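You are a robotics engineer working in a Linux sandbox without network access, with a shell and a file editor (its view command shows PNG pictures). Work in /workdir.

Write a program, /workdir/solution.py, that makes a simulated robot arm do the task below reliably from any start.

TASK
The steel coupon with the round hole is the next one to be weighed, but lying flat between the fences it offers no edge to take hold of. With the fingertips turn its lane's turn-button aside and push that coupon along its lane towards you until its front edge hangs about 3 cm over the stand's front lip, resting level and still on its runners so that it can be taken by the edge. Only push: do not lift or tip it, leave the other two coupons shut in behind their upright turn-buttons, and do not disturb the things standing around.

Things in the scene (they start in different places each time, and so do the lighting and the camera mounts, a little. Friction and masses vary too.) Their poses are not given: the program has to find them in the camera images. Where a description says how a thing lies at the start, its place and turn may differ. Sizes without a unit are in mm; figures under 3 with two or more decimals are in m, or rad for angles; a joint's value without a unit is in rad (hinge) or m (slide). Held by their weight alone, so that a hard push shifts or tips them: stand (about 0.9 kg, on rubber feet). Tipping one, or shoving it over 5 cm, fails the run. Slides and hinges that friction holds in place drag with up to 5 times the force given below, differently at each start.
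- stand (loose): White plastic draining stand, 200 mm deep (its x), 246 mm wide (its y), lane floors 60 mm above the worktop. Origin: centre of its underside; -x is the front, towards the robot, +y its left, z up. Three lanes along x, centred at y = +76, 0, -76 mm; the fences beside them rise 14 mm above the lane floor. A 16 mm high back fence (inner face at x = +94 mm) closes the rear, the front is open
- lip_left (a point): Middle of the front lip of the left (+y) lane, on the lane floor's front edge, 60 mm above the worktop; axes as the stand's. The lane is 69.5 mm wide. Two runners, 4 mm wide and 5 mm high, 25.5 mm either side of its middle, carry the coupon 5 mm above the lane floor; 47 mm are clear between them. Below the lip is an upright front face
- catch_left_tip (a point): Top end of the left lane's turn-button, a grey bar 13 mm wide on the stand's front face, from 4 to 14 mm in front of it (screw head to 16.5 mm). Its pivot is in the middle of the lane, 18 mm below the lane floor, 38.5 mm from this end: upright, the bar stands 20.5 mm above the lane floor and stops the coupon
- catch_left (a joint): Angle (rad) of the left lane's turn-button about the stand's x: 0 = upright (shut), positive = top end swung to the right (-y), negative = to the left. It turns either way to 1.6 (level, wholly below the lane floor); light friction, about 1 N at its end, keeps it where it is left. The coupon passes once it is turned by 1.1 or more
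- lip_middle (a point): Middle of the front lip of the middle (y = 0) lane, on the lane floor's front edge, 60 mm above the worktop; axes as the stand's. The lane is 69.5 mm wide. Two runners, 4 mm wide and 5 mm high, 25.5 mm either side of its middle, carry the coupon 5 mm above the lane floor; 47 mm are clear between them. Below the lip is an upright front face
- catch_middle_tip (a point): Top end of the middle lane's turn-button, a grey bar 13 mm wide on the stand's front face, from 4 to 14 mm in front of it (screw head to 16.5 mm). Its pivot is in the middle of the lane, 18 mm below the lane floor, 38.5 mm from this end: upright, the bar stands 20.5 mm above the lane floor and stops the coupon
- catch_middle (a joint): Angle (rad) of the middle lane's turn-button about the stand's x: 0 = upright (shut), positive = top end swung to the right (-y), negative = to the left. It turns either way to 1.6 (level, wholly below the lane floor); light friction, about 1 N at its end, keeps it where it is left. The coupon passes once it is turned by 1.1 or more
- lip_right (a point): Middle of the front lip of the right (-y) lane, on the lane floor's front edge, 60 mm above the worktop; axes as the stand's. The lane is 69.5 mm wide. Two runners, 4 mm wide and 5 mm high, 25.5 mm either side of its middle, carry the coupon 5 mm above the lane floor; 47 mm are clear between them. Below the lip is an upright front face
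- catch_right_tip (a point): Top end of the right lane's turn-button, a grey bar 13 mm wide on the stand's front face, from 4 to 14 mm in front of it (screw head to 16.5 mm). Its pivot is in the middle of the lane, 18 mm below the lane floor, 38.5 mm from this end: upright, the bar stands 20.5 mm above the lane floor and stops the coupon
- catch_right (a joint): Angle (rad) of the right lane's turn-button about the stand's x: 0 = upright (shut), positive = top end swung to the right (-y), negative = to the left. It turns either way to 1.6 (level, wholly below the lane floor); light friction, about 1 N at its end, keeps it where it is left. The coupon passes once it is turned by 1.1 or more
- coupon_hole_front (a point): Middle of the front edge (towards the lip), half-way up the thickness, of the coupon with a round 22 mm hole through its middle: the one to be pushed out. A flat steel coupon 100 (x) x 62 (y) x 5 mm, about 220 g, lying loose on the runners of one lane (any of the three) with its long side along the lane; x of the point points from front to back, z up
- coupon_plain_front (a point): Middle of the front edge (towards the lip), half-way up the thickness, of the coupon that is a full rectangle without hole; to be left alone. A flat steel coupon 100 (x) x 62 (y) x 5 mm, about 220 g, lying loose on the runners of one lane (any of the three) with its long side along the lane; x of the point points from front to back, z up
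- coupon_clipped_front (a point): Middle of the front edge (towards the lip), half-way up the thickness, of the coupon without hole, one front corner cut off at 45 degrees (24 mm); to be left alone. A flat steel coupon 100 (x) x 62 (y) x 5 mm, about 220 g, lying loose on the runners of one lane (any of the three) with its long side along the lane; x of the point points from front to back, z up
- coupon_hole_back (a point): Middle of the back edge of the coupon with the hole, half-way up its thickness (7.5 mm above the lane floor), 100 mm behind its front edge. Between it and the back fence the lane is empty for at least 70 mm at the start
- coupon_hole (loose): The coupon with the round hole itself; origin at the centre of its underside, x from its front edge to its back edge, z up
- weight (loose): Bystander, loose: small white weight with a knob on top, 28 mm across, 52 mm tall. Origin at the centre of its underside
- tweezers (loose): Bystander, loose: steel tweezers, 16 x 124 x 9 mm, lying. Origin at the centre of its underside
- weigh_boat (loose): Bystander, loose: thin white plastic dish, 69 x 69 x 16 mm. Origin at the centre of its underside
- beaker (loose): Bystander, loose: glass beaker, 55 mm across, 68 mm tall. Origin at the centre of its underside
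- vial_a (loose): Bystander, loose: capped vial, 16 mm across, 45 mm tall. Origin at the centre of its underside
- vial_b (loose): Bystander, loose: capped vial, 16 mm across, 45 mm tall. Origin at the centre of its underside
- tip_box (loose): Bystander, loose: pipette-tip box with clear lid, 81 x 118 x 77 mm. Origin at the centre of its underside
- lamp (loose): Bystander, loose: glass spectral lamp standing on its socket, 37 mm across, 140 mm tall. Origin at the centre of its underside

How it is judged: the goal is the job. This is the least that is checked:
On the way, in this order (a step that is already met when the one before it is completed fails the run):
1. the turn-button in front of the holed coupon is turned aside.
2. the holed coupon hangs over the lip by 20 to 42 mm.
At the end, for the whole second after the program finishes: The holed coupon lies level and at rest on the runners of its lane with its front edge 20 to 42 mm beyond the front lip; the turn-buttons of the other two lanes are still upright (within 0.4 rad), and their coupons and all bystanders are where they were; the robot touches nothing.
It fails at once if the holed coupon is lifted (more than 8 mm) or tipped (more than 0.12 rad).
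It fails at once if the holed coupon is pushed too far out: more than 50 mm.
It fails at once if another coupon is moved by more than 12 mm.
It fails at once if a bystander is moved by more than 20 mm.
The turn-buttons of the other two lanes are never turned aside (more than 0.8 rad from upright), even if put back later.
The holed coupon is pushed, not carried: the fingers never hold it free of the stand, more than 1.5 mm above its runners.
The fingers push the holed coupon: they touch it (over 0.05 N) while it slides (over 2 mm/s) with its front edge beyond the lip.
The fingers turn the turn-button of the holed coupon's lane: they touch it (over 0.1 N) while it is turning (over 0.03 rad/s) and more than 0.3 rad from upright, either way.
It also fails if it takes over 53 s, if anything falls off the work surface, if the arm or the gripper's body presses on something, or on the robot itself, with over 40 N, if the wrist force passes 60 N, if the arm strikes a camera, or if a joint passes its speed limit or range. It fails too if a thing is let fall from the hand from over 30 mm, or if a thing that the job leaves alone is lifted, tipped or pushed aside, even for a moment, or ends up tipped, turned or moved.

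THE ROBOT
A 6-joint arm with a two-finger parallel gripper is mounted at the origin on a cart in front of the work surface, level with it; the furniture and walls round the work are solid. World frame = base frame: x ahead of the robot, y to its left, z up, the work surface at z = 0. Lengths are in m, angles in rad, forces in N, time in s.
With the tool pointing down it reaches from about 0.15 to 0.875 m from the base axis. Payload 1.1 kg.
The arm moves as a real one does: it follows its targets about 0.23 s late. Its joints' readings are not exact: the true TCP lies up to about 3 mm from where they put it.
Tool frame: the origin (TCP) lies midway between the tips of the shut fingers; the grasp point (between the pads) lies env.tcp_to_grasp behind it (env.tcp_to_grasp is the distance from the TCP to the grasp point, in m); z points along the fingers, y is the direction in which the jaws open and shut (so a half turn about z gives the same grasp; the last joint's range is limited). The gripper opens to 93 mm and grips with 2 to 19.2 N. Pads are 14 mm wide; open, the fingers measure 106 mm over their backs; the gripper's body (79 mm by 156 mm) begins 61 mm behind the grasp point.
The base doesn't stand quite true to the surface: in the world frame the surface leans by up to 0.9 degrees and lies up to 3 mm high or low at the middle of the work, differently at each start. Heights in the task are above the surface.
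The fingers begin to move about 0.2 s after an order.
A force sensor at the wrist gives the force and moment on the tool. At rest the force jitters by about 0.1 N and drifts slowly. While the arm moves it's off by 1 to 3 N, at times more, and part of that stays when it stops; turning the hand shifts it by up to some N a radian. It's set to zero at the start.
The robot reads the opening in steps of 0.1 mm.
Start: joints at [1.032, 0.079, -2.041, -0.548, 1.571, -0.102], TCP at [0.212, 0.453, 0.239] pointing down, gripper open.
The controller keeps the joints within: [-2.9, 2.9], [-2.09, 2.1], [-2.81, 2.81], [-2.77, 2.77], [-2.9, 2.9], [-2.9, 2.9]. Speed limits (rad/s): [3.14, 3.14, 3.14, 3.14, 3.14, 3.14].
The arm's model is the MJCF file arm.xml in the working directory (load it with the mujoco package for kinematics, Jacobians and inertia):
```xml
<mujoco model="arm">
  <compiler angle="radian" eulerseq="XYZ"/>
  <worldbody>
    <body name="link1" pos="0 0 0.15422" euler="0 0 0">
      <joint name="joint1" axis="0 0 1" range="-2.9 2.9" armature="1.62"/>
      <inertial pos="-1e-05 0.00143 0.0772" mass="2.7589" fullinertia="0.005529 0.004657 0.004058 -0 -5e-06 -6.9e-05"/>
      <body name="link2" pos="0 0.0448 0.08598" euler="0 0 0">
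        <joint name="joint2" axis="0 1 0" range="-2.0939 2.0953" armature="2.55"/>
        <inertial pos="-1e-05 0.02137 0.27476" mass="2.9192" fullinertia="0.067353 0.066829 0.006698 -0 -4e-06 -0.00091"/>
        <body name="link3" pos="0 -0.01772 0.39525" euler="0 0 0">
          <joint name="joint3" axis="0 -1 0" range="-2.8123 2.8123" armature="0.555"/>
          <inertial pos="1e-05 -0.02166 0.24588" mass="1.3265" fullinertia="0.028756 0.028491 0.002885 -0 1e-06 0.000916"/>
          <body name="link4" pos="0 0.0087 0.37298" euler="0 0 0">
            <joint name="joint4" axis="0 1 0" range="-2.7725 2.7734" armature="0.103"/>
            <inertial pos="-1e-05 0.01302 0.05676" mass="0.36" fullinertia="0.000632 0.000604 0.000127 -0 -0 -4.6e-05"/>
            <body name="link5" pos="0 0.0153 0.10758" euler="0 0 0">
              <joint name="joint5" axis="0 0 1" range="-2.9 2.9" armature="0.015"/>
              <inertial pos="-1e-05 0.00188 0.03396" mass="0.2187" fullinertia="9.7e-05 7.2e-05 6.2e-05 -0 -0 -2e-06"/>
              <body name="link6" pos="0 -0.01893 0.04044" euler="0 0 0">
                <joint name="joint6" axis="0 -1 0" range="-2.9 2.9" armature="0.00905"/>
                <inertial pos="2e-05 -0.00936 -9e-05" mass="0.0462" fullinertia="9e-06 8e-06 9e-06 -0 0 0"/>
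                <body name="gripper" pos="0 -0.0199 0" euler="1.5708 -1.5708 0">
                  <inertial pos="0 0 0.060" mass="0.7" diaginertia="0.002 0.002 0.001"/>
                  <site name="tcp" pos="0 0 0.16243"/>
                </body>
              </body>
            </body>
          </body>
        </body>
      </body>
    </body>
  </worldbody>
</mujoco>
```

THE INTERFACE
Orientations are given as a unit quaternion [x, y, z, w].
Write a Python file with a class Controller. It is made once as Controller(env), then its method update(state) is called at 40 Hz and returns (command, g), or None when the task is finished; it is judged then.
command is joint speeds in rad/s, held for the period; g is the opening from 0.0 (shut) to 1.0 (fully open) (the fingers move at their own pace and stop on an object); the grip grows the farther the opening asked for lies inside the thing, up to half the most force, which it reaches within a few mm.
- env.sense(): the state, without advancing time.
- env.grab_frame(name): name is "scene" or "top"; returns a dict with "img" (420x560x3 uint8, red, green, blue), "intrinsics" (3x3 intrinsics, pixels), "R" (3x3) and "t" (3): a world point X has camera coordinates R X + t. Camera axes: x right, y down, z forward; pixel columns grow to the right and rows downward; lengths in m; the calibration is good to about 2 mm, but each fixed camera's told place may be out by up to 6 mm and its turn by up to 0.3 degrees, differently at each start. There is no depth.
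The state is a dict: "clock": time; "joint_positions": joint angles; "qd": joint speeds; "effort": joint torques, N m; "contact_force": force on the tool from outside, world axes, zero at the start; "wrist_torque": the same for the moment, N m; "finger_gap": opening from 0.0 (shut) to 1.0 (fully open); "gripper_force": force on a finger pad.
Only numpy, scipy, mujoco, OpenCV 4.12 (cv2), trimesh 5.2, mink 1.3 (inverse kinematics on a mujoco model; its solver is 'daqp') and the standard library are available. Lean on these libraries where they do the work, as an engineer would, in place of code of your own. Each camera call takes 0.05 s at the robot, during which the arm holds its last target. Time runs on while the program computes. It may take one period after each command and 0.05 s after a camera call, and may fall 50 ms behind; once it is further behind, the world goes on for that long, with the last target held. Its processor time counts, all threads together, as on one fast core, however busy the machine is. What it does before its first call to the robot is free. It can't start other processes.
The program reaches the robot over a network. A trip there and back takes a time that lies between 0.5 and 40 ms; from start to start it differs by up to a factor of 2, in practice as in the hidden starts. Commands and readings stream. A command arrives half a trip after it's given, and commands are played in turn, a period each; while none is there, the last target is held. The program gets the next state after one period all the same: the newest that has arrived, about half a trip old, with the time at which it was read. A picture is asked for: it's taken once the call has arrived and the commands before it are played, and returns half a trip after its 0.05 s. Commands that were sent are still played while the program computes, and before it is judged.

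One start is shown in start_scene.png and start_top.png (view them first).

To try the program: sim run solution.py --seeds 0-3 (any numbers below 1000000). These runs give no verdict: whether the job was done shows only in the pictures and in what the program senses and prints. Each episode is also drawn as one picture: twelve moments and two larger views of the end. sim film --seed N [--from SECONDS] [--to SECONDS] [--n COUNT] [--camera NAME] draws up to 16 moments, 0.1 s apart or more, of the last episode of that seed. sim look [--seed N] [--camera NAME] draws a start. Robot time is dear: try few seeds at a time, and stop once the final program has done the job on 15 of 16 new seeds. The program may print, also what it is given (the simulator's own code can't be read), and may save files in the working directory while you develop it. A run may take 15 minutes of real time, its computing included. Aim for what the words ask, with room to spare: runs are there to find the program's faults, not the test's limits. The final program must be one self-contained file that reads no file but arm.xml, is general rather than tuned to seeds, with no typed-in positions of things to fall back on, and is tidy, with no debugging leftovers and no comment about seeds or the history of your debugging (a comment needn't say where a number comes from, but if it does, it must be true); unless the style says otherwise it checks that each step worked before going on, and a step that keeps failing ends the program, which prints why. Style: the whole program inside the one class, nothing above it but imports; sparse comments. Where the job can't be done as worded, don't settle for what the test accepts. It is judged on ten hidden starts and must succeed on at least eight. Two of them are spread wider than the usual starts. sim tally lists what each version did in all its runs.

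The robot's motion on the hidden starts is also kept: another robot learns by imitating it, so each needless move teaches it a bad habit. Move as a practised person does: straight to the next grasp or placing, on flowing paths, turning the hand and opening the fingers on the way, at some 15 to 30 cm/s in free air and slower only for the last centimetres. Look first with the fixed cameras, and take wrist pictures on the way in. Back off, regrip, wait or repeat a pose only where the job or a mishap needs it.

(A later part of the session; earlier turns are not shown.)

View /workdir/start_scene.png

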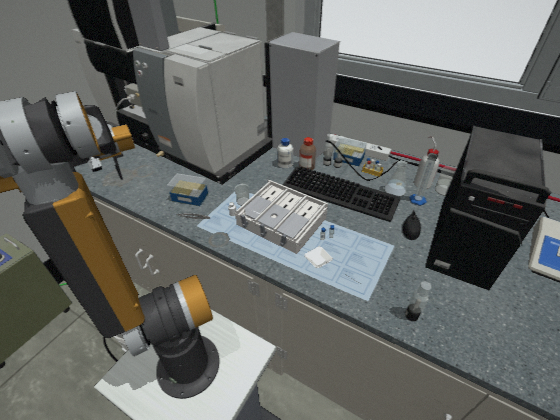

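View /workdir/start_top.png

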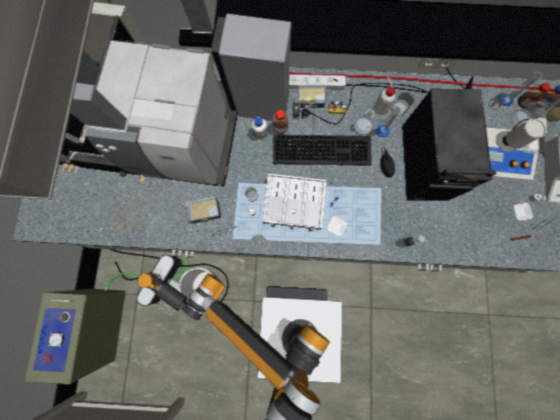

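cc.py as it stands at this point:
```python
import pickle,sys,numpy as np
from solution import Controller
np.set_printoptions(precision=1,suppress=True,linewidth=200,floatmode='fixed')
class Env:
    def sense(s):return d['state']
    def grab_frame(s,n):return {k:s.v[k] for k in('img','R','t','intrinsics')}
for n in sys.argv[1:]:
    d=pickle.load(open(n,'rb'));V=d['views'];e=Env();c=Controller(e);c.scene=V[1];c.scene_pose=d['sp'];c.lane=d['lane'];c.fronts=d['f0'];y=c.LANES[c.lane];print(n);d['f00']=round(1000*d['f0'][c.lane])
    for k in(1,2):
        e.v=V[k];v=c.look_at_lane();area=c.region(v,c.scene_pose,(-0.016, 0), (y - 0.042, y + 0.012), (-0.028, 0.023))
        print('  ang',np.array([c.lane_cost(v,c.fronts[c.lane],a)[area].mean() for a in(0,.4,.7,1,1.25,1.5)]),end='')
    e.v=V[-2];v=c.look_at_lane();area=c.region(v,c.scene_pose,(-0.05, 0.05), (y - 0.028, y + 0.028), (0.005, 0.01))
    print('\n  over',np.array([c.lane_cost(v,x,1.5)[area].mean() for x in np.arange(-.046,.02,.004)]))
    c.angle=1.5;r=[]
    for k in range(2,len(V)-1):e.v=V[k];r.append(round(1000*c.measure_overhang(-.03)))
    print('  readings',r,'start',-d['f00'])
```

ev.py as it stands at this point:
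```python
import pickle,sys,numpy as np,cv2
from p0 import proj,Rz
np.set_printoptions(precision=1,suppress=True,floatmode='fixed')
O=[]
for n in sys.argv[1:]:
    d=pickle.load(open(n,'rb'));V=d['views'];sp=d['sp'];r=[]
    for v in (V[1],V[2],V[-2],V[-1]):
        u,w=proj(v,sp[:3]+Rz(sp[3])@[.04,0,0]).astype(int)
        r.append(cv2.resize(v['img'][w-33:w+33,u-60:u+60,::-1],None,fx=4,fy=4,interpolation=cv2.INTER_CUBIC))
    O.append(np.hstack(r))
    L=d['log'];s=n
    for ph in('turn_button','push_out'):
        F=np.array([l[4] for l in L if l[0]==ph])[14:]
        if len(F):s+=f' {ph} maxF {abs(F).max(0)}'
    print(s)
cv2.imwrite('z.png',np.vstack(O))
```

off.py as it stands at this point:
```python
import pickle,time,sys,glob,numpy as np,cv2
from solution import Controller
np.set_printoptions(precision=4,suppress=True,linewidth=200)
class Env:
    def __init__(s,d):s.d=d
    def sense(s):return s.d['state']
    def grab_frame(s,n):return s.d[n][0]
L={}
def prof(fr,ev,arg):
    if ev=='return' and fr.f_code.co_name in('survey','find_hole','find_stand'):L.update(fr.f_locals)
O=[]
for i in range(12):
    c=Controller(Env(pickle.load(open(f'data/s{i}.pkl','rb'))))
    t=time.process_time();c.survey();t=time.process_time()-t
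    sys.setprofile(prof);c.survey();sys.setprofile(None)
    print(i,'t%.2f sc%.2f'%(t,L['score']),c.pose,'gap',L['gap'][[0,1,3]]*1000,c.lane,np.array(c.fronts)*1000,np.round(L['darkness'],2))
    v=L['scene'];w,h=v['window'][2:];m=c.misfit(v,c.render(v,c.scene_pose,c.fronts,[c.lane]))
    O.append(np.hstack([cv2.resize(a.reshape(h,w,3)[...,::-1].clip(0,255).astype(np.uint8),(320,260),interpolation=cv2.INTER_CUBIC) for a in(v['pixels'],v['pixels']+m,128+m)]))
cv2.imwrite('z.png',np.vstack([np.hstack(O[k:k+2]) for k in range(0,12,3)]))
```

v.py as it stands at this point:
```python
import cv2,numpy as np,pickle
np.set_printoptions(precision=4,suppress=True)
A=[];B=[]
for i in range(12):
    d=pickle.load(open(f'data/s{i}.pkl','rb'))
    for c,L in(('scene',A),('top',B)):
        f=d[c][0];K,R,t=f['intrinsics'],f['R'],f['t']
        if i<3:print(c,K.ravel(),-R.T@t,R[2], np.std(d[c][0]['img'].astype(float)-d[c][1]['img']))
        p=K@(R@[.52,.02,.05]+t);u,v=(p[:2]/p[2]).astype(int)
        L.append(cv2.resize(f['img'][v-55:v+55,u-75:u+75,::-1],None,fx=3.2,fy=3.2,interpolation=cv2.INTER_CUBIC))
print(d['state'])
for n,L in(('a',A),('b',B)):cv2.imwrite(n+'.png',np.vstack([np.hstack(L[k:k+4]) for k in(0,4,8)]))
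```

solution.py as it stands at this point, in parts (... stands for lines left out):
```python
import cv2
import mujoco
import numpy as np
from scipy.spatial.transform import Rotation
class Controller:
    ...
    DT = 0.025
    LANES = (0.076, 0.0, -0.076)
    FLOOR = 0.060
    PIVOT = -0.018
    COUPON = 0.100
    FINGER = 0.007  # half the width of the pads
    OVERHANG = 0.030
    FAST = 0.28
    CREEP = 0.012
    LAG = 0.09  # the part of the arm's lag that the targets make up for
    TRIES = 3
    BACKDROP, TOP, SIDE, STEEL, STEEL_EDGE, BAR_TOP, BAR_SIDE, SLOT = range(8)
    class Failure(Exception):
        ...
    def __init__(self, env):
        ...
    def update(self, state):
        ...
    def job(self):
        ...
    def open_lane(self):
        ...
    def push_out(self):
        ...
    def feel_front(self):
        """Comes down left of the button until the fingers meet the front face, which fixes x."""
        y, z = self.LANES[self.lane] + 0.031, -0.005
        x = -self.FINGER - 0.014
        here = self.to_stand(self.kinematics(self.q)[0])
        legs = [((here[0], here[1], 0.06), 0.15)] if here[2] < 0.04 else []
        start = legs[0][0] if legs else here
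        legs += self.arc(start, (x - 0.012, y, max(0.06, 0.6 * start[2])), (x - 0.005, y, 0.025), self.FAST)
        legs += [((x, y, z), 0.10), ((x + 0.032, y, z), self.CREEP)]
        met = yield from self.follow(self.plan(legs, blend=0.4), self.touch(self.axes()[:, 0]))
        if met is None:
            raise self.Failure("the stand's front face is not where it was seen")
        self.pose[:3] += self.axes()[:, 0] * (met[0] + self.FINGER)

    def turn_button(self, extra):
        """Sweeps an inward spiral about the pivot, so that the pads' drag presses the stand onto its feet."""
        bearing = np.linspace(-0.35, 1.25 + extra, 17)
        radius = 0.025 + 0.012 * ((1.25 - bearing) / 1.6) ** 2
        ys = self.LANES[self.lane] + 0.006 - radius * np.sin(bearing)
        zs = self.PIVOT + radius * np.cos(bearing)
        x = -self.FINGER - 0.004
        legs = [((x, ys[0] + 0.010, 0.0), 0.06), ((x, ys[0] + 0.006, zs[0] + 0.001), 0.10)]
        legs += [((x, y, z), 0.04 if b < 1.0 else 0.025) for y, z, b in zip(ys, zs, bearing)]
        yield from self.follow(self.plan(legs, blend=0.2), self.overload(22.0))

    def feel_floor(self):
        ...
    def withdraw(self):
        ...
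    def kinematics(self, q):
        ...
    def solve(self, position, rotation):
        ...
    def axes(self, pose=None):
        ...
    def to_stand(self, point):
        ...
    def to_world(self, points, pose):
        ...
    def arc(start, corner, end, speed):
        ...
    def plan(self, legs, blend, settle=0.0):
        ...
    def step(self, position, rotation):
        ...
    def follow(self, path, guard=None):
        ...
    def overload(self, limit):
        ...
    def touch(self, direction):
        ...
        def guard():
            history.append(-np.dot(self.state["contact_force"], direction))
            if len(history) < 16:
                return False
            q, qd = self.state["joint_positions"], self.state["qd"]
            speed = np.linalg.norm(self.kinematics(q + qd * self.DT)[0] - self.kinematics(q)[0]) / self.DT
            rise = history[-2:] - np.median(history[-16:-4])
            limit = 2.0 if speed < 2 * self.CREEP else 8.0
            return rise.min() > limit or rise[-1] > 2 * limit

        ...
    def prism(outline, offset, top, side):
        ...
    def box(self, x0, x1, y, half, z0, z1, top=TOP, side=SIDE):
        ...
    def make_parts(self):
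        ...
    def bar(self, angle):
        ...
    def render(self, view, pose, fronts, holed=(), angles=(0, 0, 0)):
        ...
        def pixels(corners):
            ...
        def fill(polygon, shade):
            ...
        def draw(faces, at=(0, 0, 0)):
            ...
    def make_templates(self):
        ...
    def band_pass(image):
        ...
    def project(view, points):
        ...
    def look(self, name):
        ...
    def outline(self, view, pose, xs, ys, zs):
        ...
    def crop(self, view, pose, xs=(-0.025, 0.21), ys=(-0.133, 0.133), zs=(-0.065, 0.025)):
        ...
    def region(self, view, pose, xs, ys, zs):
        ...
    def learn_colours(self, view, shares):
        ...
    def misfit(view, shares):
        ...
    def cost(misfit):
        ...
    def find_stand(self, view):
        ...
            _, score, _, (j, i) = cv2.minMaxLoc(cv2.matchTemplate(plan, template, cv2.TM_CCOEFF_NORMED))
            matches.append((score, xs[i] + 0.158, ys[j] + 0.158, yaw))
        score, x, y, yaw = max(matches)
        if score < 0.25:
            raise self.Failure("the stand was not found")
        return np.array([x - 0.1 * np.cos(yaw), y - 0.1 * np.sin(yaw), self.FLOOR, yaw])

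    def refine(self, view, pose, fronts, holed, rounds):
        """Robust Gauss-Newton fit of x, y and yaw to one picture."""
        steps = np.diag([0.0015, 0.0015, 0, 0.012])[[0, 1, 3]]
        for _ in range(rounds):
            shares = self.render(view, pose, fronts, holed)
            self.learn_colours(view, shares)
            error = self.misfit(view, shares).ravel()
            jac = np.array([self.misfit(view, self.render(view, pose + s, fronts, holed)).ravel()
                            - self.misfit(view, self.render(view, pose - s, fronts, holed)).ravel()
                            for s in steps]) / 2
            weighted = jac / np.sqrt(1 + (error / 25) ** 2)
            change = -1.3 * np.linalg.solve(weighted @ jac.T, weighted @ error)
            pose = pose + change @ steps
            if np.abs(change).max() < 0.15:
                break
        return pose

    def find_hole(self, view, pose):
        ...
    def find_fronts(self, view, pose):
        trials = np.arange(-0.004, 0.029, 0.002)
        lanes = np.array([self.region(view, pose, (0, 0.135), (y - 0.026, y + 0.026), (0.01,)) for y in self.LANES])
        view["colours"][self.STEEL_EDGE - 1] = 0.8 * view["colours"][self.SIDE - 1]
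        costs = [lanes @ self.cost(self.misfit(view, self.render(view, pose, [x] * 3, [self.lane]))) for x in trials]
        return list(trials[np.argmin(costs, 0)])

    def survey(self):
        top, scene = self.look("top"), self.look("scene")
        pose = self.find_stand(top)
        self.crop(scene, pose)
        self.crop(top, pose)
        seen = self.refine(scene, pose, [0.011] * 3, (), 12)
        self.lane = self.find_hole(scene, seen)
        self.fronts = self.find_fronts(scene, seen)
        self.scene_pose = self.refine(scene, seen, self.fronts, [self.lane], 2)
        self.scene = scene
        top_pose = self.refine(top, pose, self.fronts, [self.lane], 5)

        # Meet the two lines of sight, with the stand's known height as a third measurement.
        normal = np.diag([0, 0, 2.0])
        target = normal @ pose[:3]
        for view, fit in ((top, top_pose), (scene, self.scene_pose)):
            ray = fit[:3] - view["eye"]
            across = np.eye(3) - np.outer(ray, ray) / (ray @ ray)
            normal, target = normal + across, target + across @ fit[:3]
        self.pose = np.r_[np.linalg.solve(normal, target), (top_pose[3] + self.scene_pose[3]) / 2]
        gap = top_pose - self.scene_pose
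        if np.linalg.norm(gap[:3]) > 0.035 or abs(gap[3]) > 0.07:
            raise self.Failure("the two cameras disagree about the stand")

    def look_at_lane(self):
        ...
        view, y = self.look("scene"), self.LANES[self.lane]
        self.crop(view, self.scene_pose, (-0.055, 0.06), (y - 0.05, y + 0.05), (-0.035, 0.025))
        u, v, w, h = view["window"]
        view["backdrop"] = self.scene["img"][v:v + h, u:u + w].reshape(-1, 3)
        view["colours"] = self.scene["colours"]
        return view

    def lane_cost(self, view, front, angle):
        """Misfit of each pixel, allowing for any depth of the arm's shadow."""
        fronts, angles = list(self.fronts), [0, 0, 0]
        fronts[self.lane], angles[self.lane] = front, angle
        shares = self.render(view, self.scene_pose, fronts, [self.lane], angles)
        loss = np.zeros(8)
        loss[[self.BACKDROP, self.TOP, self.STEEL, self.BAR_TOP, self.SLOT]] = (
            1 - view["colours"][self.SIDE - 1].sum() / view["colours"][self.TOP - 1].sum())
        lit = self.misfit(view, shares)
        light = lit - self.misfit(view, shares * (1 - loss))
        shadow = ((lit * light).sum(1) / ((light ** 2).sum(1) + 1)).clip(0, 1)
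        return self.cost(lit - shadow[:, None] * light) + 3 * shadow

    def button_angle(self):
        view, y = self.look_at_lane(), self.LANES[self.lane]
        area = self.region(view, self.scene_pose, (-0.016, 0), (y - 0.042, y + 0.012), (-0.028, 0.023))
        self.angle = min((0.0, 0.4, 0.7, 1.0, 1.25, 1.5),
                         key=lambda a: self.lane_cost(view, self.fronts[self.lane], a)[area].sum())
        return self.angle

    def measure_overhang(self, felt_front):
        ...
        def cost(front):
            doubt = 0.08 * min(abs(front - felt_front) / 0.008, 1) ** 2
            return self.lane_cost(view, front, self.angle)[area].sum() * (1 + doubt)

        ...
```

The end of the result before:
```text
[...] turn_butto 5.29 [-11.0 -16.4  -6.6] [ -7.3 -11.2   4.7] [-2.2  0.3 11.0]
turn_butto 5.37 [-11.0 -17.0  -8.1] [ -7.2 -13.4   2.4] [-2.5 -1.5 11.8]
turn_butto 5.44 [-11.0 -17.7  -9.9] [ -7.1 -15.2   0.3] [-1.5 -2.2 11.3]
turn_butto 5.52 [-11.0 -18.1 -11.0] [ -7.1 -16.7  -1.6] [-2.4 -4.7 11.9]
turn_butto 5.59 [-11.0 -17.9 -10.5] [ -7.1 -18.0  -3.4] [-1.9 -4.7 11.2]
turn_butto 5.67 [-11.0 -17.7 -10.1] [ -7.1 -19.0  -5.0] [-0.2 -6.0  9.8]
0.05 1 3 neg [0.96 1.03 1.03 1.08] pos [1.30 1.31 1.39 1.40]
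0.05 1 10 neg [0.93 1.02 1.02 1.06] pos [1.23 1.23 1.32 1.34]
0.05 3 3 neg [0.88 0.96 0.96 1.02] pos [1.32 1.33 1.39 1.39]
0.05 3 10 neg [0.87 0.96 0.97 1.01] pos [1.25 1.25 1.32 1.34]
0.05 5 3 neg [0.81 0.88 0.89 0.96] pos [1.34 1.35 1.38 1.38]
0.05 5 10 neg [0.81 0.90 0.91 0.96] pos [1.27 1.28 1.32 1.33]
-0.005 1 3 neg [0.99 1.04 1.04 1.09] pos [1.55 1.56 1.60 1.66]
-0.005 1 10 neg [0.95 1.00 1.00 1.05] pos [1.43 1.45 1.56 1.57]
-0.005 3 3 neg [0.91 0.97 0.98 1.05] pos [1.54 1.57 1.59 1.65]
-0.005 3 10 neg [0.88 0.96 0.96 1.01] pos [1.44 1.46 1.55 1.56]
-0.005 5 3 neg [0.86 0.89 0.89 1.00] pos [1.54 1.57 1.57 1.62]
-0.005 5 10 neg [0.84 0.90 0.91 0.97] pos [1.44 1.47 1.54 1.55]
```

```bash
cd /workdir; python - <<'E'
s=open('solution.py').read()
s=s.replace("1.25 + extra","1.28 + extra").replace("0.025 + 0.012 * ((1.25 - bearing) / 1.6) ** 2","0.026 + 0.008 * ((0.85 - bearing) / 1.2) ** 2")
s=s.replace('''        return self.cost(lit - shadow[:, None] * light) + 3 * shadow
''','''        error = lit - shadow[:, None] * light
        tint = error - error.mean(1, keepdims=True)
        return self.cost(error + tint_gain * tint) + 6 * shadow
''').replace("def lane_cost(self, view, front, angle)","def lane_cost(self, view, front, angle, tint_gain=0)").replace("self.lane_cost(view, front, self.angle)","self.lane_cost(view, front, self.angle, tint_gain=4)").replace("doubt = 0.08","doubt = 0.04")
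open('solution.py','w').write(s)
E
python cc.py old/r_* data/r_* | grep -v over; mkdir -p old2; mv data/r_* old2/; cat solution.py tail.txt > dbg.py; sim run dbg.py --seeds 3,7-11 | grep -v drawn;python ev.py data/r_*; sim tally | tail -2
```

View /workdir/z.png

```text
old/r_435_9.pkl
  ang [19.9 25.0 25.7 26.8 27.1 26.8]  ang [34.5 32.1 28.0 26.3 23.3 21.4]
  readings [-15, 29] start -14
old/r_446_48.pkl
  ang [31.3 33.0 34.3 36.7 37.1 36.9]  ang [40.0 37.6 36.5 33.7 30.4 30.6]
  readings [-19, 32] start -18
old/r_450_35.pkl
  ang [24.6 27.8 27.2 28.8 28.9 28.6]  ang [35.2 31.2 27.8 28.2 26.2 23.8]
  readings [-16, 30] start -16
old/r_465_59.pkl
  ang [28.7 31.0 31.5 35.1 35.8 35.6]  ang [40.8 31.4 27.5 32.4 33.8 34.1]
  readings [-11, -11, 30] start -10
old/r_478_61.pkl
  ang [26.5 29.4 29.4 31.9 32.1 32.1]  ang [47.2 40.5 34.1 33.2 28.3 23.9]
  readings [-19, 30] start -20
old/r_479_-49.pkl
  ang [23.9 26.4 27.9 30.0 30.3 29.9]  ang [30.0 29.1 30.3 30.4 26.6 23.1]
  readings [-14, 31, 34] start -14
old/r_483_63.pkl
  ang [25.0 30.5 30.2 31.2 31.3 31.5]  ang [46.9 39.1 33.0 30.1 26.3 24.6]
  readings [-21, 29] start -20
old/r_495_-129.pkl
  ang [24.3 28.4 27.7 28.5 28.4 28.6]  ang [32.4 30.5 29.8 27.3 25.0 24.8]
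  readings [-3, 33] start -4
data/r_465_59.pkl
  ang [28.7 31.0 31.5 35.1 35.8 35.6]  ang [44.8 38.6 33.4 32.4 27.9 30.1]
  readings [-11, 30] start -10
data/r_478_61.pkl
  ang [26.5 29.4 29.4 31.9 32.1 32.1]  ang [45.4 39.1 32.5 31.6 26.4 24.0]
  readings [-19, 31] start -20
data/r_479_-49.pkl
  ang [23.9 26.4 27.9 30.0 30.3 29.9]  ang [29.1 28.9 30.4 30.2 25.9 23.4]
  readings [-14, 31] start -14
data/r_495_-129.pkl
  ang [24.3 28.4 27.7 28.5 28.4 28.6]  ang [24.5 23.6 25.5 26.8 27.2 27.5]
  readings [0, -4, 32] start -4
seed 3: ran (12.42 s, 0.26 s of it while the program computed)
  peaks (forces smoothed over 0.04 s; joint_speed as a share of its limit): {'wrist_N': 12.13, 'joint_speed': 0.22}
  printed:
    pose [ 0.495 -0.129  0.06   0.065] lane 0 [0.004 0.    0.01 ]
    feel_front 4.38 [ -5.3 107.   -4.9]
    feel_floor 8.83 [122.8  75.8  -0.5]
    angle 1.25
    Done: the coupon hangs 32 mm over the lip
    data/r_495_-129.pkl
seed 7: ran (11.65 s, 0.24 s of it while the program computed)
  peaks (forces smoothed over 0.04 s; joint_speed as a share of its limit): {'wrist_N': 11.7, 'joint_speed': 0.19}
  printed:
    pose [ 0.483  0.063  0.059 -0.141] lane 0 [0.02  0.004 0.012]
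    feel_front 3.69 [ -6.4 107.3  -4.5]
    feel_floor 7.82 [139.   76.3   4.6]
    angle 1.5
    Done: the coupon hangs 29 mm over the lip
    data/r_483_63.pkl
seed 8: ran (12.11 s, 0.23 s of it while the program computed)
  peaks (forces smoothed over 0.04 s; joint_speed as a share of its limit): {'wrist_N': 12.89, 'joint_speed': 0.21}
  printed:
    pose [ 0.467  0.12   0.061 -0.127] lane 2 [0.016 0.014 0.018]
    feel_front 3.83 [ -7.5 -44.9  -4.9]
    feel_floor 8.3 [136.8 -75.9   0. ]
    angle 1.5
    Done: the coupon hangs 31 mm over the lip
    data/r_467_120.pkl
seed 9: ran (11.63 s, 0.23 s of it while the program computed)
  peaks (forces smoothed over 0.04 s; joint_speed as a share of its limit): {'wrist_N': 13.96, 'joint_speed': 0.23}
  printed:
    pose [0.442 0.004 0.06  0.108] lane 0 [0.014 0.002 0.002]
    feel_front 3.5 [ -9.7 107.   -4.9]
    feel_floor 7.9 [132.8  76.    0.6]
    angle 1.5
    Done: the coupon hangs 30 mm over the lip
    data/r_442_4.pkl
seed 10: ran (12.77 s, 0.19 s of it while the program computed)
  peaks (forces smoothed over 0.04 s; joint_speed as a share of its limit): {'wrist_N': 12.58, 'joint_speed': 0.23}
  printed:
    pose [ 0.501 -0.056  0.061  0.116] lane 2 [0.006 0.02  0.02 ]
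    feel_front 4.44 [ -7.1 -45.1  -4.9]
    feel_floor 8.94 [138.8 -76.3  -0. ]
    angle 1.5
    Done: the coupon hangs 31 mm over the lip
    data/r_501_-56.pkl
seed 11: ran (13.4 s, 0.24 s of it while the program computed)
  peaks (forces smoothed over 0.04 s; joint_speed as a share of its limit): {'wrist_N': 13.32, 'joint_speed': 0.25}
  printed:
    pose [ 0.452 -0.084  0.059 -0.188] lane 2 [0.004 0.018 0.012]
    feel_front 5.29 [  2.8 -45.1  -4.9]
    feel_floor 9.69 [130.7 -76.1   0.5]
    angle 1.25
    Done: the coupon hangs 32 mm over the lip
    data/r_452_-84.pkl
6 run
data/r_442_4.pkl turn_button maxF [ 2.5  4.8 10.4] push_out maxF [1.6 1.2 2.1]
data/r_452_-84.pkl turn_button maxF [2.9 3.9 6.9] push_out maxF [1.2 1.2 1.5]
data/r_467_120.pkl turn_button maxF [5.1 7.6 9.7] push_out maxF [1.5 2.5 1.5]
data/r_483_63.pkl turn_button maxF [ 4.9  2.4 10.3] push_out maxF [2.7 1.6 2.1]
data/r_495_-129.pkl turn_button maxF [ 4.5  5.9 11.8] push_out maxF [1.4 1.4 1.4]
data/r_501_-56.pkl turn_button maxF [2.6 2.7 5.5] push_out maxF [1.2 1.2 1.3]
version 7, dbg.py: 6 runs, on seeds 3,7-11; peak wrist force 14 N, highest fall 0 mm, largest shift of a thing to be left alone 0 mm
The program as it stands hasn't run.
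```

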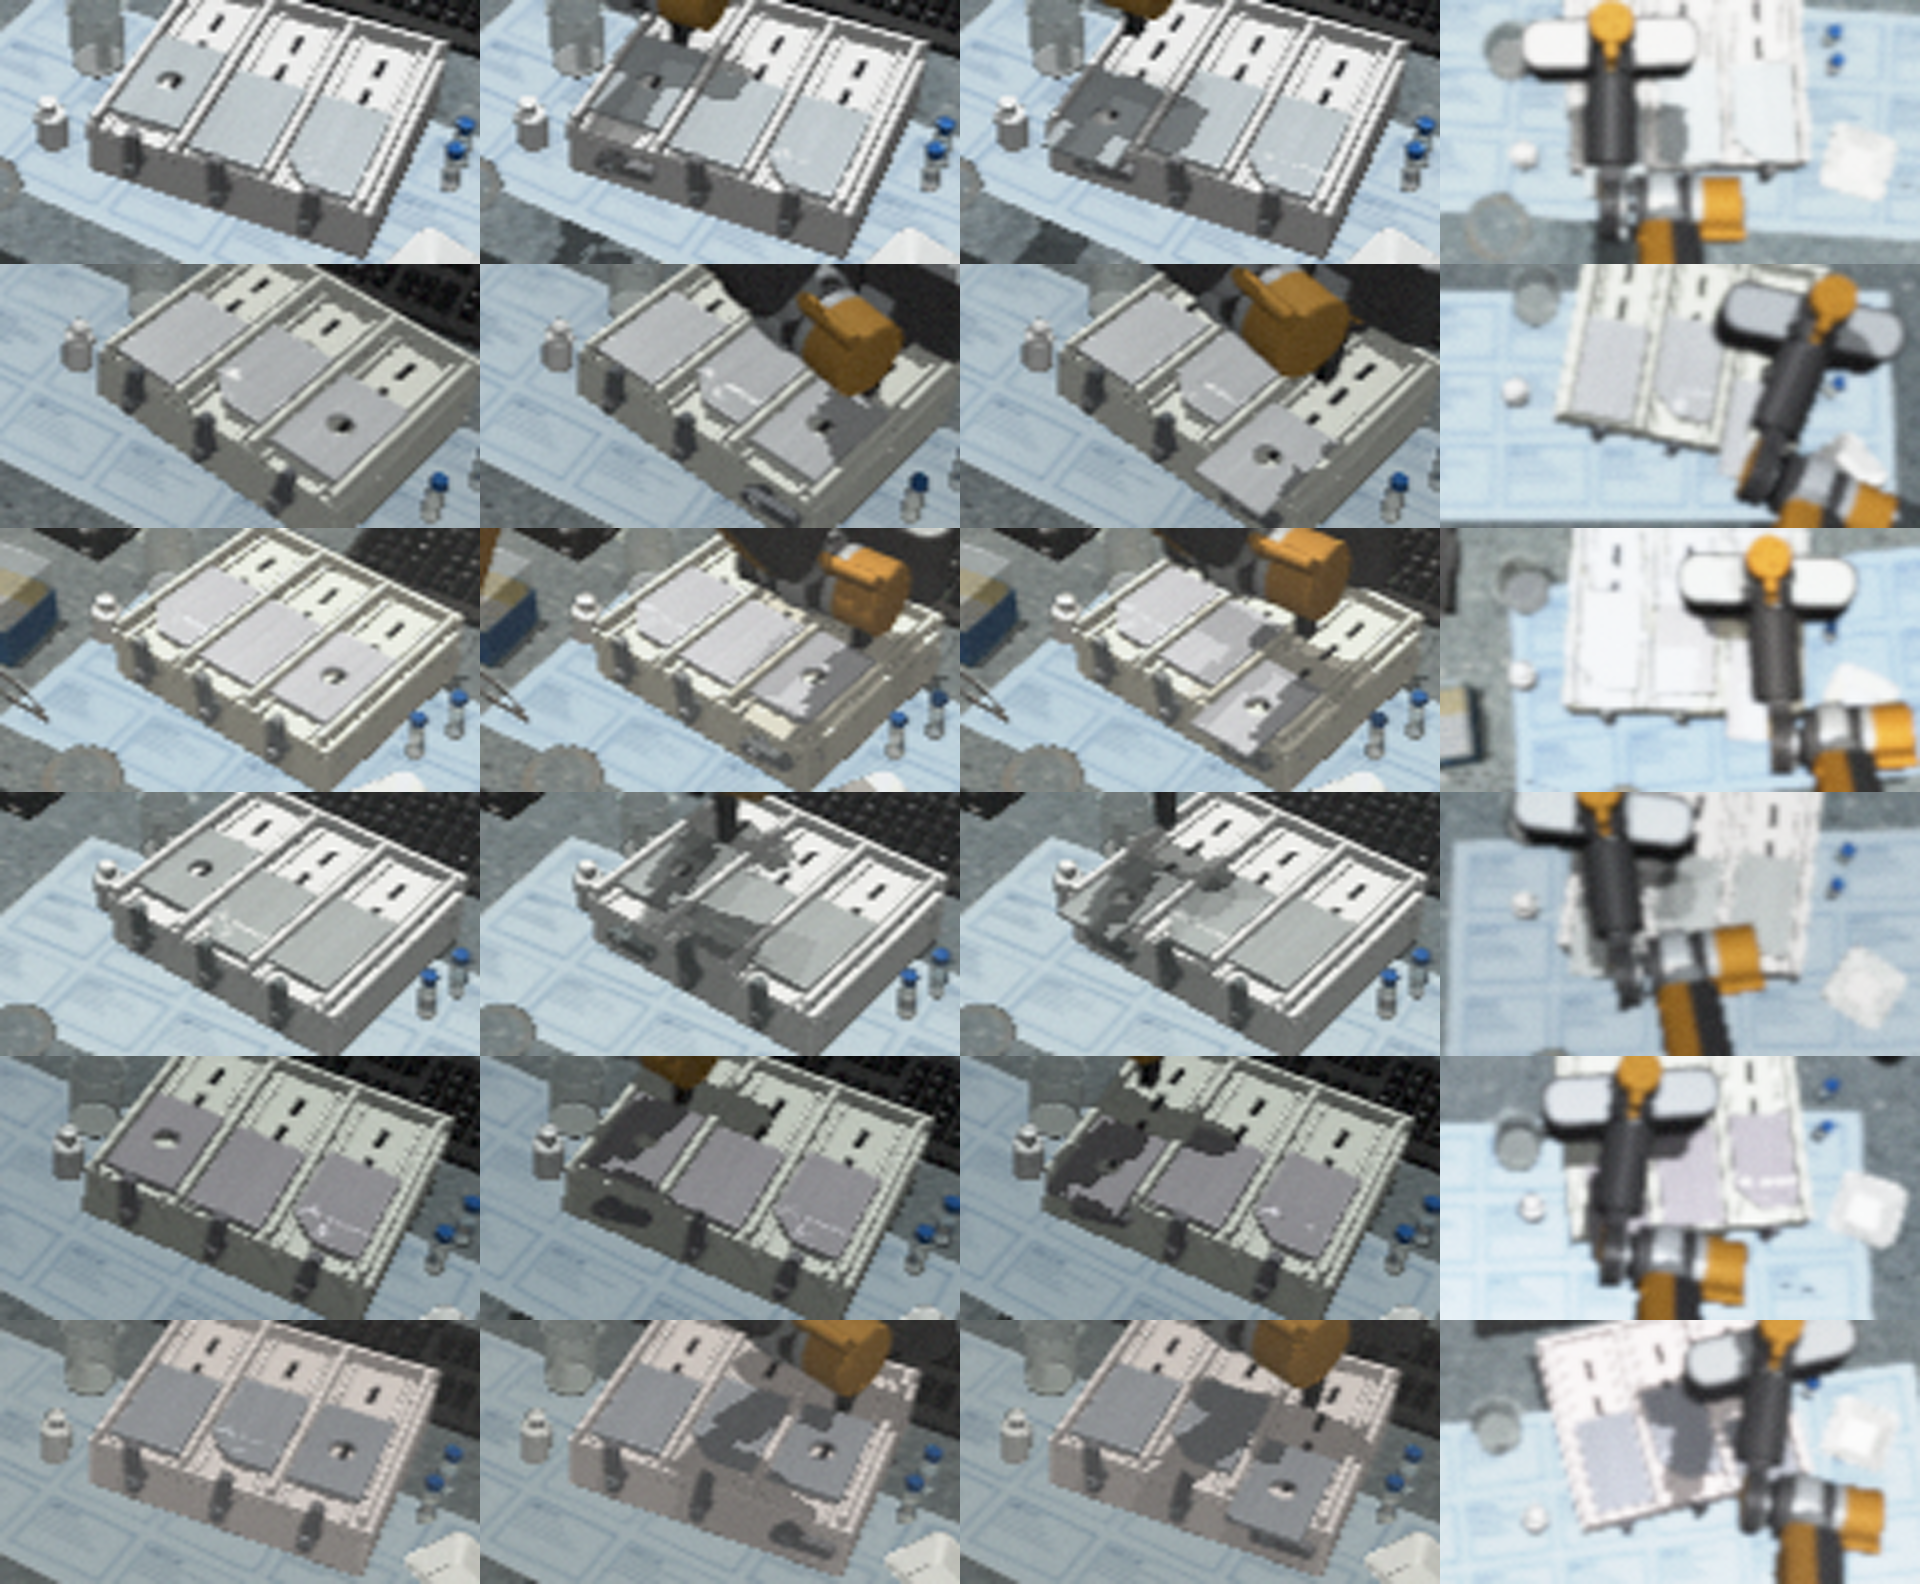

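```bash
cd /workdir; sed -i 's/(0.0, 0.4, 0.7, 1.0, 1.25, 1.5)/(0.0, 0.4, 0.75, 1.05, 1.3, 1.55)/; s/x + 0.032, y, z/x + 0.036, y, z/' solution.py
cat > st.py <<'E'
import pickle,numpy as np,copy
from solution import Controller
class Env:
    def sense(s):return s.d['state']
    def grab_frame(s,n):return s.d[n][0]
rng=np.random.default_rng(0);bad=0;n=0
for i in range(12):
    e=Env();D=e.d=pickle.load(open(f'data/s{i}.pkl','rb'));c=Controller(e);c.survey();sp,l,f=c.scene_pose,c.lane,c.fronts[c.lane]
    for a in np.arange(8)*np.pi/4:
        e.d=copy.deepcopy(D);o=.014*np.array([np.cos(a),np.sin(a),0]);v=e.d['scene'][0];v['t']=v['t']-v['R']@o;n+=1
        for k in('scene','top'):e.d[k][0]['img']=(e.d[k][0]['img']*rng.uniform(.6,1.25)).clip(0,255).astype(np.uint8)
        try:
            c.survey();err=np.linalg.norm(c.scene_pose[:3]-o-sp[:3])
            if err>.0015 or c.lane!=l or abs(c.fronts[l]-f)>.003:bad+=1;print(i,round(a,1),round(err,4),c.lane==l,c.fronts[l]-f)
        except Exception as x:bad+=1;print(i,round(a,1),x)
print(bad,n)
E
python st.py
```

```text
1 0.0 0.0168 True -0.004000000000000002
1 3.9 0.0095 True -0.0020000000000000018
1 4.7 no coupon clearly shows a hole
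1 5.5 0.0097 True -0.0020000000000000018
3 0.8 0.0056 True -0.002
3 1.6 0.0097 True 0.0
3 2.4 0.0091 True 0.0
4 4.7 0.0113 True 0.0
5 1.6 0.0092 True 0.0020000000000000018
5 4.7 0.0108 True 0.0
6 0.0 0.0223 True -0.004000000000000002
6 1.6 0.0106 True 0.0
6 2.4 0.0101 True 0.0
7 4.7 0.0117 True -0.0020000000000000018
9 0.8 0.0092 True 0.0
9 1.6 0.0101 True 0.0019999999999999983
9 2.4 0.0099 True 0.0
9 4.7 0.0096 True 0.0
9 5.5 0.0098 True 0.0
11 3.9 0.0106 True 0.0
11 4.7 0.0095 True 0.0
11 5.5 0.01 True -0.002
22 96
```

```bash
cd /workdir; python - <<'E'
s=open('solution.py').read()
s=s.replace('''    def refine(self''','''    def align(self, view, pose, fronts):
        """Slides a grey rendering over the picture, so that the fit starts on the right fences."""
        self.crop(view, pose)
        (u, v, w, h), reach = view["window"], 12
        greys = np.float32([0.6, 1.0, 0.5, 0.8, 0.4, 0.6, 0.3, 0.1])
        model = self.band_pass((self.render(view, pose, fronts) @ greys).reshape(h, w))
        image = np.pad(view["img"][..., 0], reach, "edge")[v:v + h + 2 * reach, u:u + w + 2 * reach]
        scores = cv2.matchTemplate(self.band_pass(image.astype(np.float32)), model, cv2.TM_CCOEFF)
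        offset = np.subtract(cv2.minMaxLoc(scores)[3], reach)
        per_cm = self.project(view, pose[:3] + 0.01 * np.eye(3)[:2]) - self.project(view, pose[:3])
        pose = pose + np.r_[0.01 * np.linalg.solve(per_cm.T, offset), 0, 0]
        self.crop(view, pose)
        return pose

    def refine(self''')
s=s.replace('''        pose = self.find_stand(top)
        self.crop(scene, pose)
        self.crop(top, pose)
        seen = self.refine(scene, pose, [0.011] * 3, (), 12)
''','''        pose, midway = self.find_stand(top), [np.mean(self.PLAY)] * 3
        seen = self.refine(scene, self.align(scene, pose, midway), midway, (), 8)
''').replace("self.refine(top, pose,","self.refine(top, self.align(top, pose, self.fronts),")
s=s.replace("trials = np.arange(-0.004, 0.029, 0.002)","trials = np.linspace(*self.PLAY, 16)").replace("    FINGER =","    PLAY = (-0.004, 0.026)  # range of a shut-in coupon's front edge\n    FINGER =")
open('solution.py','w').write(s)
E
python st.py; python off.py | cut -c1-110; cat solution.py | sed -n 1,215p
```

```text
0 96
0 t0.22 sc0.59 [ 0.4497  0.035   0.0598 -0.2024] gap [ 2.3939  0.1576 -0.4744] 0 [16. 12.  2.] [0.4  0.03 0.02
1 t0.23 sc0.57 [0.4348 0.009  0.06   0.1488] gap [-6.3674  6.9563  2.651 ] 2 [10. 16. 14.] [0.04 0.02 0.59]
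2 t0.28 sc0.50 [ 0.4649  0.0593  0.0594 -0.1275] gap [ 9.4552 -2.8386  1.1331] 0 [10. 16.  0.] [0.44 0.03 0.02
3 t0.23 sc0.57 [ 0.4948 -0.1287  0.06    0.0658] gap [ 3.8577 -4.2673 -8.6987] 0 [ 4.  0. 10.] [0.47 0.03 0.02
4 t0.19 sc0.62 [ 0.4778  0.0613  0.0604 -0.0664] gap [ -3.1441  -1.3175 -11.741 ] 0 [20. 20.  4.] [0.52 0.01 0
5 t0.25 sc0.62 [0.4464 0.0479 0.06   0.0236] gap [ -1.2996   0.8368 -11.0419] 2 [12. 14. 18.] [0.01 0.02 0.61]
6 t0.21 sc0.67 [ 0.4793 -0.0494  0.0612 -0.0475] gap [-5.4476 -7.8808  1.9173] 1 [22. 14.  2.] [0.03 0.54 0.02
7 t0.22 sc0.63 [ 0.4828  0.0631  0.0593 -0.1409] gap [6.4934 0.7686 2.942 ] 0 [20.  4. 12.] [0.53 0.01 0.02]
8 t0.22 sc0.63 [ 0.4675  0.1195  0.0608 -0.1257] gap [-7.2869 -1.6426 -3.706 ] 2 [16. 14. 16.] [0.02 0.02 0.49
9 t0.20 sc0.62 [0.4416 0.0037 0.0596 0.1086] gap [ 6.9064 -2.8476 -0.6088] 0 [14.  2.  2.] [0.62 0.02 0.02]
10 t0.20 sc0.55 [ 0.5008 -0.0557  0.0607  0.1167] gap [-5.4645 -1.8355 -2.6844] 2 [ 8. 20. 20.] [0.02 0.02 0.4
11 t0.26 sc0.59 [ 0.4517 -0.0836  0.0594 -0.1882] gap [  1.7994   4.2996 -11.5382] 2 [ 4. 18. 14.] [0.02 0.02 
import cv2
import mujoco
import numpy as np
from scipy.spatial.transform import Rotation


class Controller:
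    """Turns the holed coupon's button aside and pushes the coupon out with the shut fingers.

    Stand frame used here: origin at the middle lane's lip, x to the back, y left, z up.
    A pose is (x, y, z, yaw) of that frame.
    """

    DT = 0.025
    LANES = (0.076, 0.0, -0.076)
    FLOOR = 0.060
    PIVOT = -0.018
    COUPON = 0.100
    PLAY = (-0.004, 0.026)  # range of a shut-in coupon's front edge
    FINGER = 0.007  # half the width of the pads
    OVERHANG = 0.030
    FAST = 0.28
    CREEP = 0.012
    LAG = 0.09  # the part of the arm's lag that the targets make up for
    TRIES = 3
    BACKDROP, TOP, SIDE, STEEL, STEEL_EDGE, BAR_TOP, BAR_SIDE, SLOT = range(8)

    class Failure(Exception):
        pass

    def __init__(self, env):
        cv2.setNumThreads(1)
        self.env = env
        self.model = mujoco.MjModel.from_xml_path("arm.xml")
        self.data = mujoco.MjData(self.model)
        self.templates = self.make_templates()
        self.parts = self.make_parts()
        self.state = env.sense()
        self.q = np.array(self.state["joint_positions"], float)
        self.script = self.job()

    def update(self, state):
        self.state = state
        try:
            return next(self.script), 0.0
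        except StopIteration:
            return None
        except self.Failure as why:
            print("Stopped:", why)
            return None

    # The job

    def job(self):
        self.survey()
        try:
            yield from self.open_lane()
            yield from self.push_out()
        except self.Failure:
            yield from self.withdraw()
            raise

    def open_lane(self):
        for attempt in range(self.TRIES):
            yield from self.feel_front()
            yield from self.turn_button(extra=0.05 * attempt)
            yield from self.feel_floor()
            if self.button_angle() > 1.15:
                return
        raise self.Failure("the turn-button will not turn aside")

    def push_out(self):
        y = self.LANES[self.lane]
        end = self.COUPON + self.FINGER - self.OVERHANG
        for attempt in range(self.TRIES):
            if attempt:
                at_button = self.fronts[self.lane] > -0.012
                yield from self.open_lane() if at_button else self.feel_floor()
            x = self.to_stand(self.kinematics(self.q)[0])[0]
            path = self.plan([((x - 0.002, y, 0.003), 0.04),
                              ((min(end + 0.008, x - 0.003), y, 0.003), 0.06),
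                              ((end, y, 0.003), 0.03)], blend=0.2, settle=0.15)
            yield from self.follow(path, self.overload(8.0))
            reached = self.to_stand(self.kinematics(self.state["joint_positions"])[0])[0]
            yield from self.withdraw()
            overhang = self.measure_overhang(felt_front=reached - self.FINGER - self.COUPON)
            if overhang > self.OVERHANG + 0.011:
                raise self.Failure(f"the coupon is too far out ({overhang * 1000:.0f} mm)")
            if overhang > self.OVERHANG - 0.006:
                print(f"Done: the coupon hangs {overhang * 1000:.0f} mm over the lip")
                return
            end -= min(self.OVERHANG - overhang, 0.004)
        raise self.Failure("the coupon will not slide far enough")

    def feel_front(self):
        """Comes down left of the button until the fingers meet the front face, which fixes x."""
        y, z = self.LANES[self.lane] + 0.031, -0.005
        x = -self.FINGER - 0.014
        here = self.to_stand(self.kinematics(self.q)[0])
        legs = [((here[0], here[1], 0.06), 0.15)] if here[2] < 0.04 else []
        start = legs[0][0] if legs else here
        legs += self.arc(start, (x - 0.012, y, max(0.06, 0.6 * start[2])), (x - 0.005, y, 0.025), self.FAST)
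        legs += [((x, y, z), 0.10), ((x + 0.036, y, z), self.CREEP)]
        met = yield from self.follow(self.plan(legs, blend=0.4), self.touch(self.axes()[:, 0]))
        if met is None:
            raise self.Failure("the stand's front face is not where it was seen")
        self.pose[:3] += self.axes()[:, 0] * (met[0] + self.FINGER)

    def turn_button(self, extra):
        """Sweeps an inward spiral about the pivot, so that the pads' drag presses the stand onto its feet."""
        bearing = np.linspace(-0.35, 1.28 + extra, 17)
        radius = 0.026 + 0.008 * ((0.85 - bearing) / 1.2) ** 2
        ys = self.LANES[self.lane] + 0.006 - radius * np.sin(bearing)
        zs = self.PIVOT + radius * np.cos(bearing)
        x = -self.FINGER - 0.004
        legs = [((x, ys[0] + 0.010, 0.0), 0.06), ((x, ys[0] + 0.006, zs[0] + 0.001), 0.10)]
        legs += [((x, y, z), 0.04 if b < 1.0 else 0.025) for y, z, b in zip(ys, zs, bearing)]
        yield from self.follow(self.plan(legs, blend=0.2), self.overload(22.0))

    def feel_floor(self):
        """Hops over the coupon and down behind it until the fingers meet the lane floor, which fixes z."""
        x = self.fronts[self.lane] + self.COUPON + self.FINGER + 0.011
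        y = self.LANES[self.lane]
        hx, hy, hz = self.to_stand(self.kinematics(self.q)[0])
        legs = []
        if hx < 0:
            rise, crest = (hx, hy, max(hz, 0.024)), ((hx + x) / 2, (hy + y) / 2, 0.052)
            legs = [(rise, 0.16)] + self.arc(rise, (hx, hy, crest[2]), crest, 0.2)
            legs += self.arc(crest, (x, y, crest[2]), (x, y, 0.026), 0.2)
        legs += [((x, y, 0.011), 0.08), ((x, y, -0.014), self.CREEP)]
        met = yield from self.follow(self.plan(legs, blend=0.25), self.touch(np.array([0, 0, -1.0])))
        if met is None or met[2] > 0.012:
            raise self.Failure("the lane floor is not where it was seen")
        self.pose[2] += met[2]

    def withdraw(self):
        x, y, z = self.to_stand(self.kinematics(self.q)[0])
        if z < 0.04:
            x += 0.006 if x > 0.04 else -0.006
            legs = [((x, y, z + 0.002), 0.05), ((x, y, 0.05), 0.16)]
            yield from self.follow(self.plan(legs, blend=0.2, settle=0.15))

    # Motion

    def kinematics(self, q):
        self.data.qpos[:] = q
        mujoco.mj_kinematics(self.model, self.data)
        mujoco.mj_comPos(self.model, self.data)
        return self.data.site_xpos[0].copy(), Rotation.from_matrix(self.data.site_xmat[0].reshape(3, 3))

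    def solve(self, position, rotation):
        q, jac = self.q.copy(), np.zeros((6, 6))
        for _ in range(3):
            p, r = self.kinematics(q)
            mujoco.mj_jacSite(self.model, self.data, jac[:3], jac[3:], 0)
            error = np.r_[position - p, (rotation * r.inv()).as_rotvec()]
            q += np.linalg.solve(jac.T @ jac + 1e-6 * np.eye(6), jac.T @ error)
        if np.abs(q - self.q).max() > 2.8 * self.DT or np.any(np.abs(q) > self.model.jnt_range[:, 1] - 0.03):
            raise self.Failure("the path is out of the arm's reach")
        return q

    def axes(self, pose=None):
        yaw = (self.pose if pose is None else pose)[3]
        c, s = np.cos(yaw), np.sin(yaw)
        return np.array([[c, -s, 0], [s, c, 0], [0, 0, 1]])

    def to_stand(self, point):
        return (point - self.pose[:3]) @ self.axes()

    def to_world(self, points, pose):
        return points @ self.axes(pose).T + pose[:3]

    @staticmethod
    def arc(start, corner, end, speed):
        u = np.linspace(0, 1, 17)[1:, None]
        return [(p, speed) for p in (1 - u) ** 2 * start + 2 * u * (1 - u) * corner + u ** 2 * end]

    def plan(self, legs, blend, settle=0.0):
        """One tool pose a period along (point, speed) legs, with corners blended over `blend` seconds."""
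        position, rotation = self.kinematics(self.q)
        points = np.array([position] + [self.to_world(np.array(p), self.pose) for p, _ in legs])
        lengths = np.linalg.norm(np.diff(points, axis=0), axis=1)
        times = np.r_[0, np.cumsum(lengths / [v for _, v in legs])]
        knots = np.c_[points, np.r_[0, np.cumsum(lengths)] / lengths.sum()]
        window = np.hanning(round(blend / self.DT) + 3)[1:-1]
        clock = np.arange(self.DT - blend, times[-1] + blend + settle + 2 * self.DT, self.DT)
        path = np.array([np.convolve(np.interp(clock, times, k), window / window.sum(), "valid")
                         for k in knots.T]).T
        path[1:] += self.LAG / self.DT * np.diff(path, axis=0)
        turn = (Rotation.from_matrix(self.axes() * [1, -1, -1]) * rotation.inv()).as_rotvec()
        return ((p[:3], Rotation.from_rotvec(turn * p[3]) * rotation) for p in path)

    def step(self, position, rotation):
        q = self.solve(position, rotation)
        speeds, self.q = (q - self.q) / self.DT, q
        return speeds

    def follow(self, path, guard=None):
        """Plays a path. If the guard fires, eases off and returns that place in the stand frame."""
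        for position, rotation in path:
            if guard and guard():
                met = self.kinematics(self.state["joint_positions"])[0]
                target = self.kinematics(self.q)[0]
                lead = np.linalg.norm(target - met)
                eased = met - 0.002 * (target - met) / max(lead, 0.001)
                for point in np.linspace(target, eased, int(lead / 0.006) + 2)[1:]:
                    yield self.step(point, rotation)
                return self.to_stand(met)
            yield self.step(position, rotation)
        return None

    def overload(self, limit):
        """Guard against a jam, armed once the last touch has been let go."""
        armed = self.state["clock"] + 0.5
        return lambda: self.state["clock"] > armed and np.linalg.norm(self.state["contact_force"]) > limit
```

```bash
cd /workdir; python - <<'E'
s=open('solution.py').read()
def r(a,b):
    global s
    assert a in s,a
    s=s.replace(a,b)
r('''            rise = history[-2:] - np.median(history[-16:-4])
            limit = 2.0 if speed < 2 * self.CREEP else 8.0
            return rise.min() > limit or rise[-1] > 2 * limit
''','''            return history[-1] - np.median(history[-16:-4]) > (3.5 if speed < 2 * self.CREEP else 12.0)
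''')
r('''        if met is None:
            raise self.Failure("the stand's front''','''        if met is None or np.linalg.norm(met - (-self.FINGER, y, z)) > 0.025:
            raise self.Failure("the stand's front''')
r('''        for attempt in range(self.TRIES):
            if attempt:
                at_button = self.fronts[self.lane] > -0.012
                yield from self.open_lane() if at_button else self.feel_floor()
''','''        jam = None
        for attempt in range(self.TRIES):
            if jam is not None and self.fronts[self.lane] > -0.008:
                yield from self.open_lane()
            elif attempt:
                yield from self.feel_floor()
''')
r("            yield from self.follow(path, self.overload(8.0))","            jam = yield from self.follow(path, self.overload(8.0))")
r("        self.script = self.job()","        self.pose = self.scene = self.scene_pose = self.lane = self.fronts = self.angle = None\n        self.script = self.job()")
r("reach = view[\"window\"], 12","reach = view[\"window\"], 12")
open('solution.py','w').write(s)
E
sim run solution.py --seeds 100-107 | grep -v -e printed; sim tally | tail -2
```

```text
seed 100: ran (12.02 s, 0.19 s of it while the program computed)
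  peaks (forces smoothed over 0.04 s; joint_speed as a share of its limit): {'wrist_N': 13.58, 'joint_speed': 0.23}
    Done: the coupon hangs 30 mm over the lip
seed 101: ran (18.83 s, 0.17 s of it while the program computed)
  peaks (forces smoothed over 0.04 s; joint_speed as a share of its limit): {'wrist_N': 25.7, 'joint_speed': 0.23}
    Done: the coupon hangs 31 mm over the lip
seed 102: ran (12.3 s, 0.19 s of it while the program computed)
  peaks (forces smoothed over 0.04 s; joint_speed as a share of its limit): {'wrist_N': 11.75, 'joint_speed': 0.23}
    Done: the coupon hangs 31 mm over the lip
seed 103: ran (12.12 s, 0.19 s of it while the program computed)
  peaks (forces smoothed over 0.04 s; joint_speed as a share of its limit): {'wrist_N': 13.21, 'joint_speed': 0.24}
    Done: the coupon hangs 32 mm over the lip
seed 104: ran (12.5 s, 0.17 s of it while the program computed)
  peaks (forces smoothed over 0.04 s; joint_speed as a share of its limit): {'wrist_N': 12.79, 'joint_speed': 0.22}
    Done: the coupon hangs 29 mm over the lip
seed 105: ran (11.08 s, 0.21 s of it while the program computed)
  peaks (forces smoothed over 0.04 s; joint_speed as a share of its limit): {'wrist_N': 14.67, 'joint_speed': 0.21}
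    Done: the coupon hangs 30 mm over the lip
seed 106: ran (1.47 s, 0.07 s of it while the program computed)
  peaks (forces smoothed over 0.04 s; joint_speed as a share of its limit): {'wrist_N': 0.05, 'joint_speed': 0.0}
    Stopped: no coupon clearly shows a hole
seed 107: ran (12.41 s, 0.18 s of it while the program computed)
  peaks (forces smoothed over 0.04 s; joint_speed as a share of its limit): {'wrist_N': 11.44, 'joint_speed': 0.25}
    Done: the coupon hangs 29 mm over the lip
seed 100 drawn, picture: /workdir/pics/film_41_100.png
seed 101 drawn, picture: /workdir/pics/film_41_101.png
seed 102 drawn, picture: /workdir/pics/film_41_102.png
seed 103 drawn, picture: /workdir/pics/film_41_103.png
seed 104 drawn, picture: /workdir/pics/film_41_104.png
seed 105 drawn, picture: /workdir/pics/film_41_105.png
seed 107 drawn, picture: /workdir/pics/film_41_107.png
8 run
version 7, dbg.py: 6 runs, on seeds 3,7-11; peak wrist force 14 N, highest fall 0 mm, largest shift of a thing to be left alone 0 mm
version 8, solution.py as it stands: 8 runs, on seeds 100-107; peak wrist force 26 N, highest fall 0 mm, largest shift of a thing to be left alone 0 mm
```

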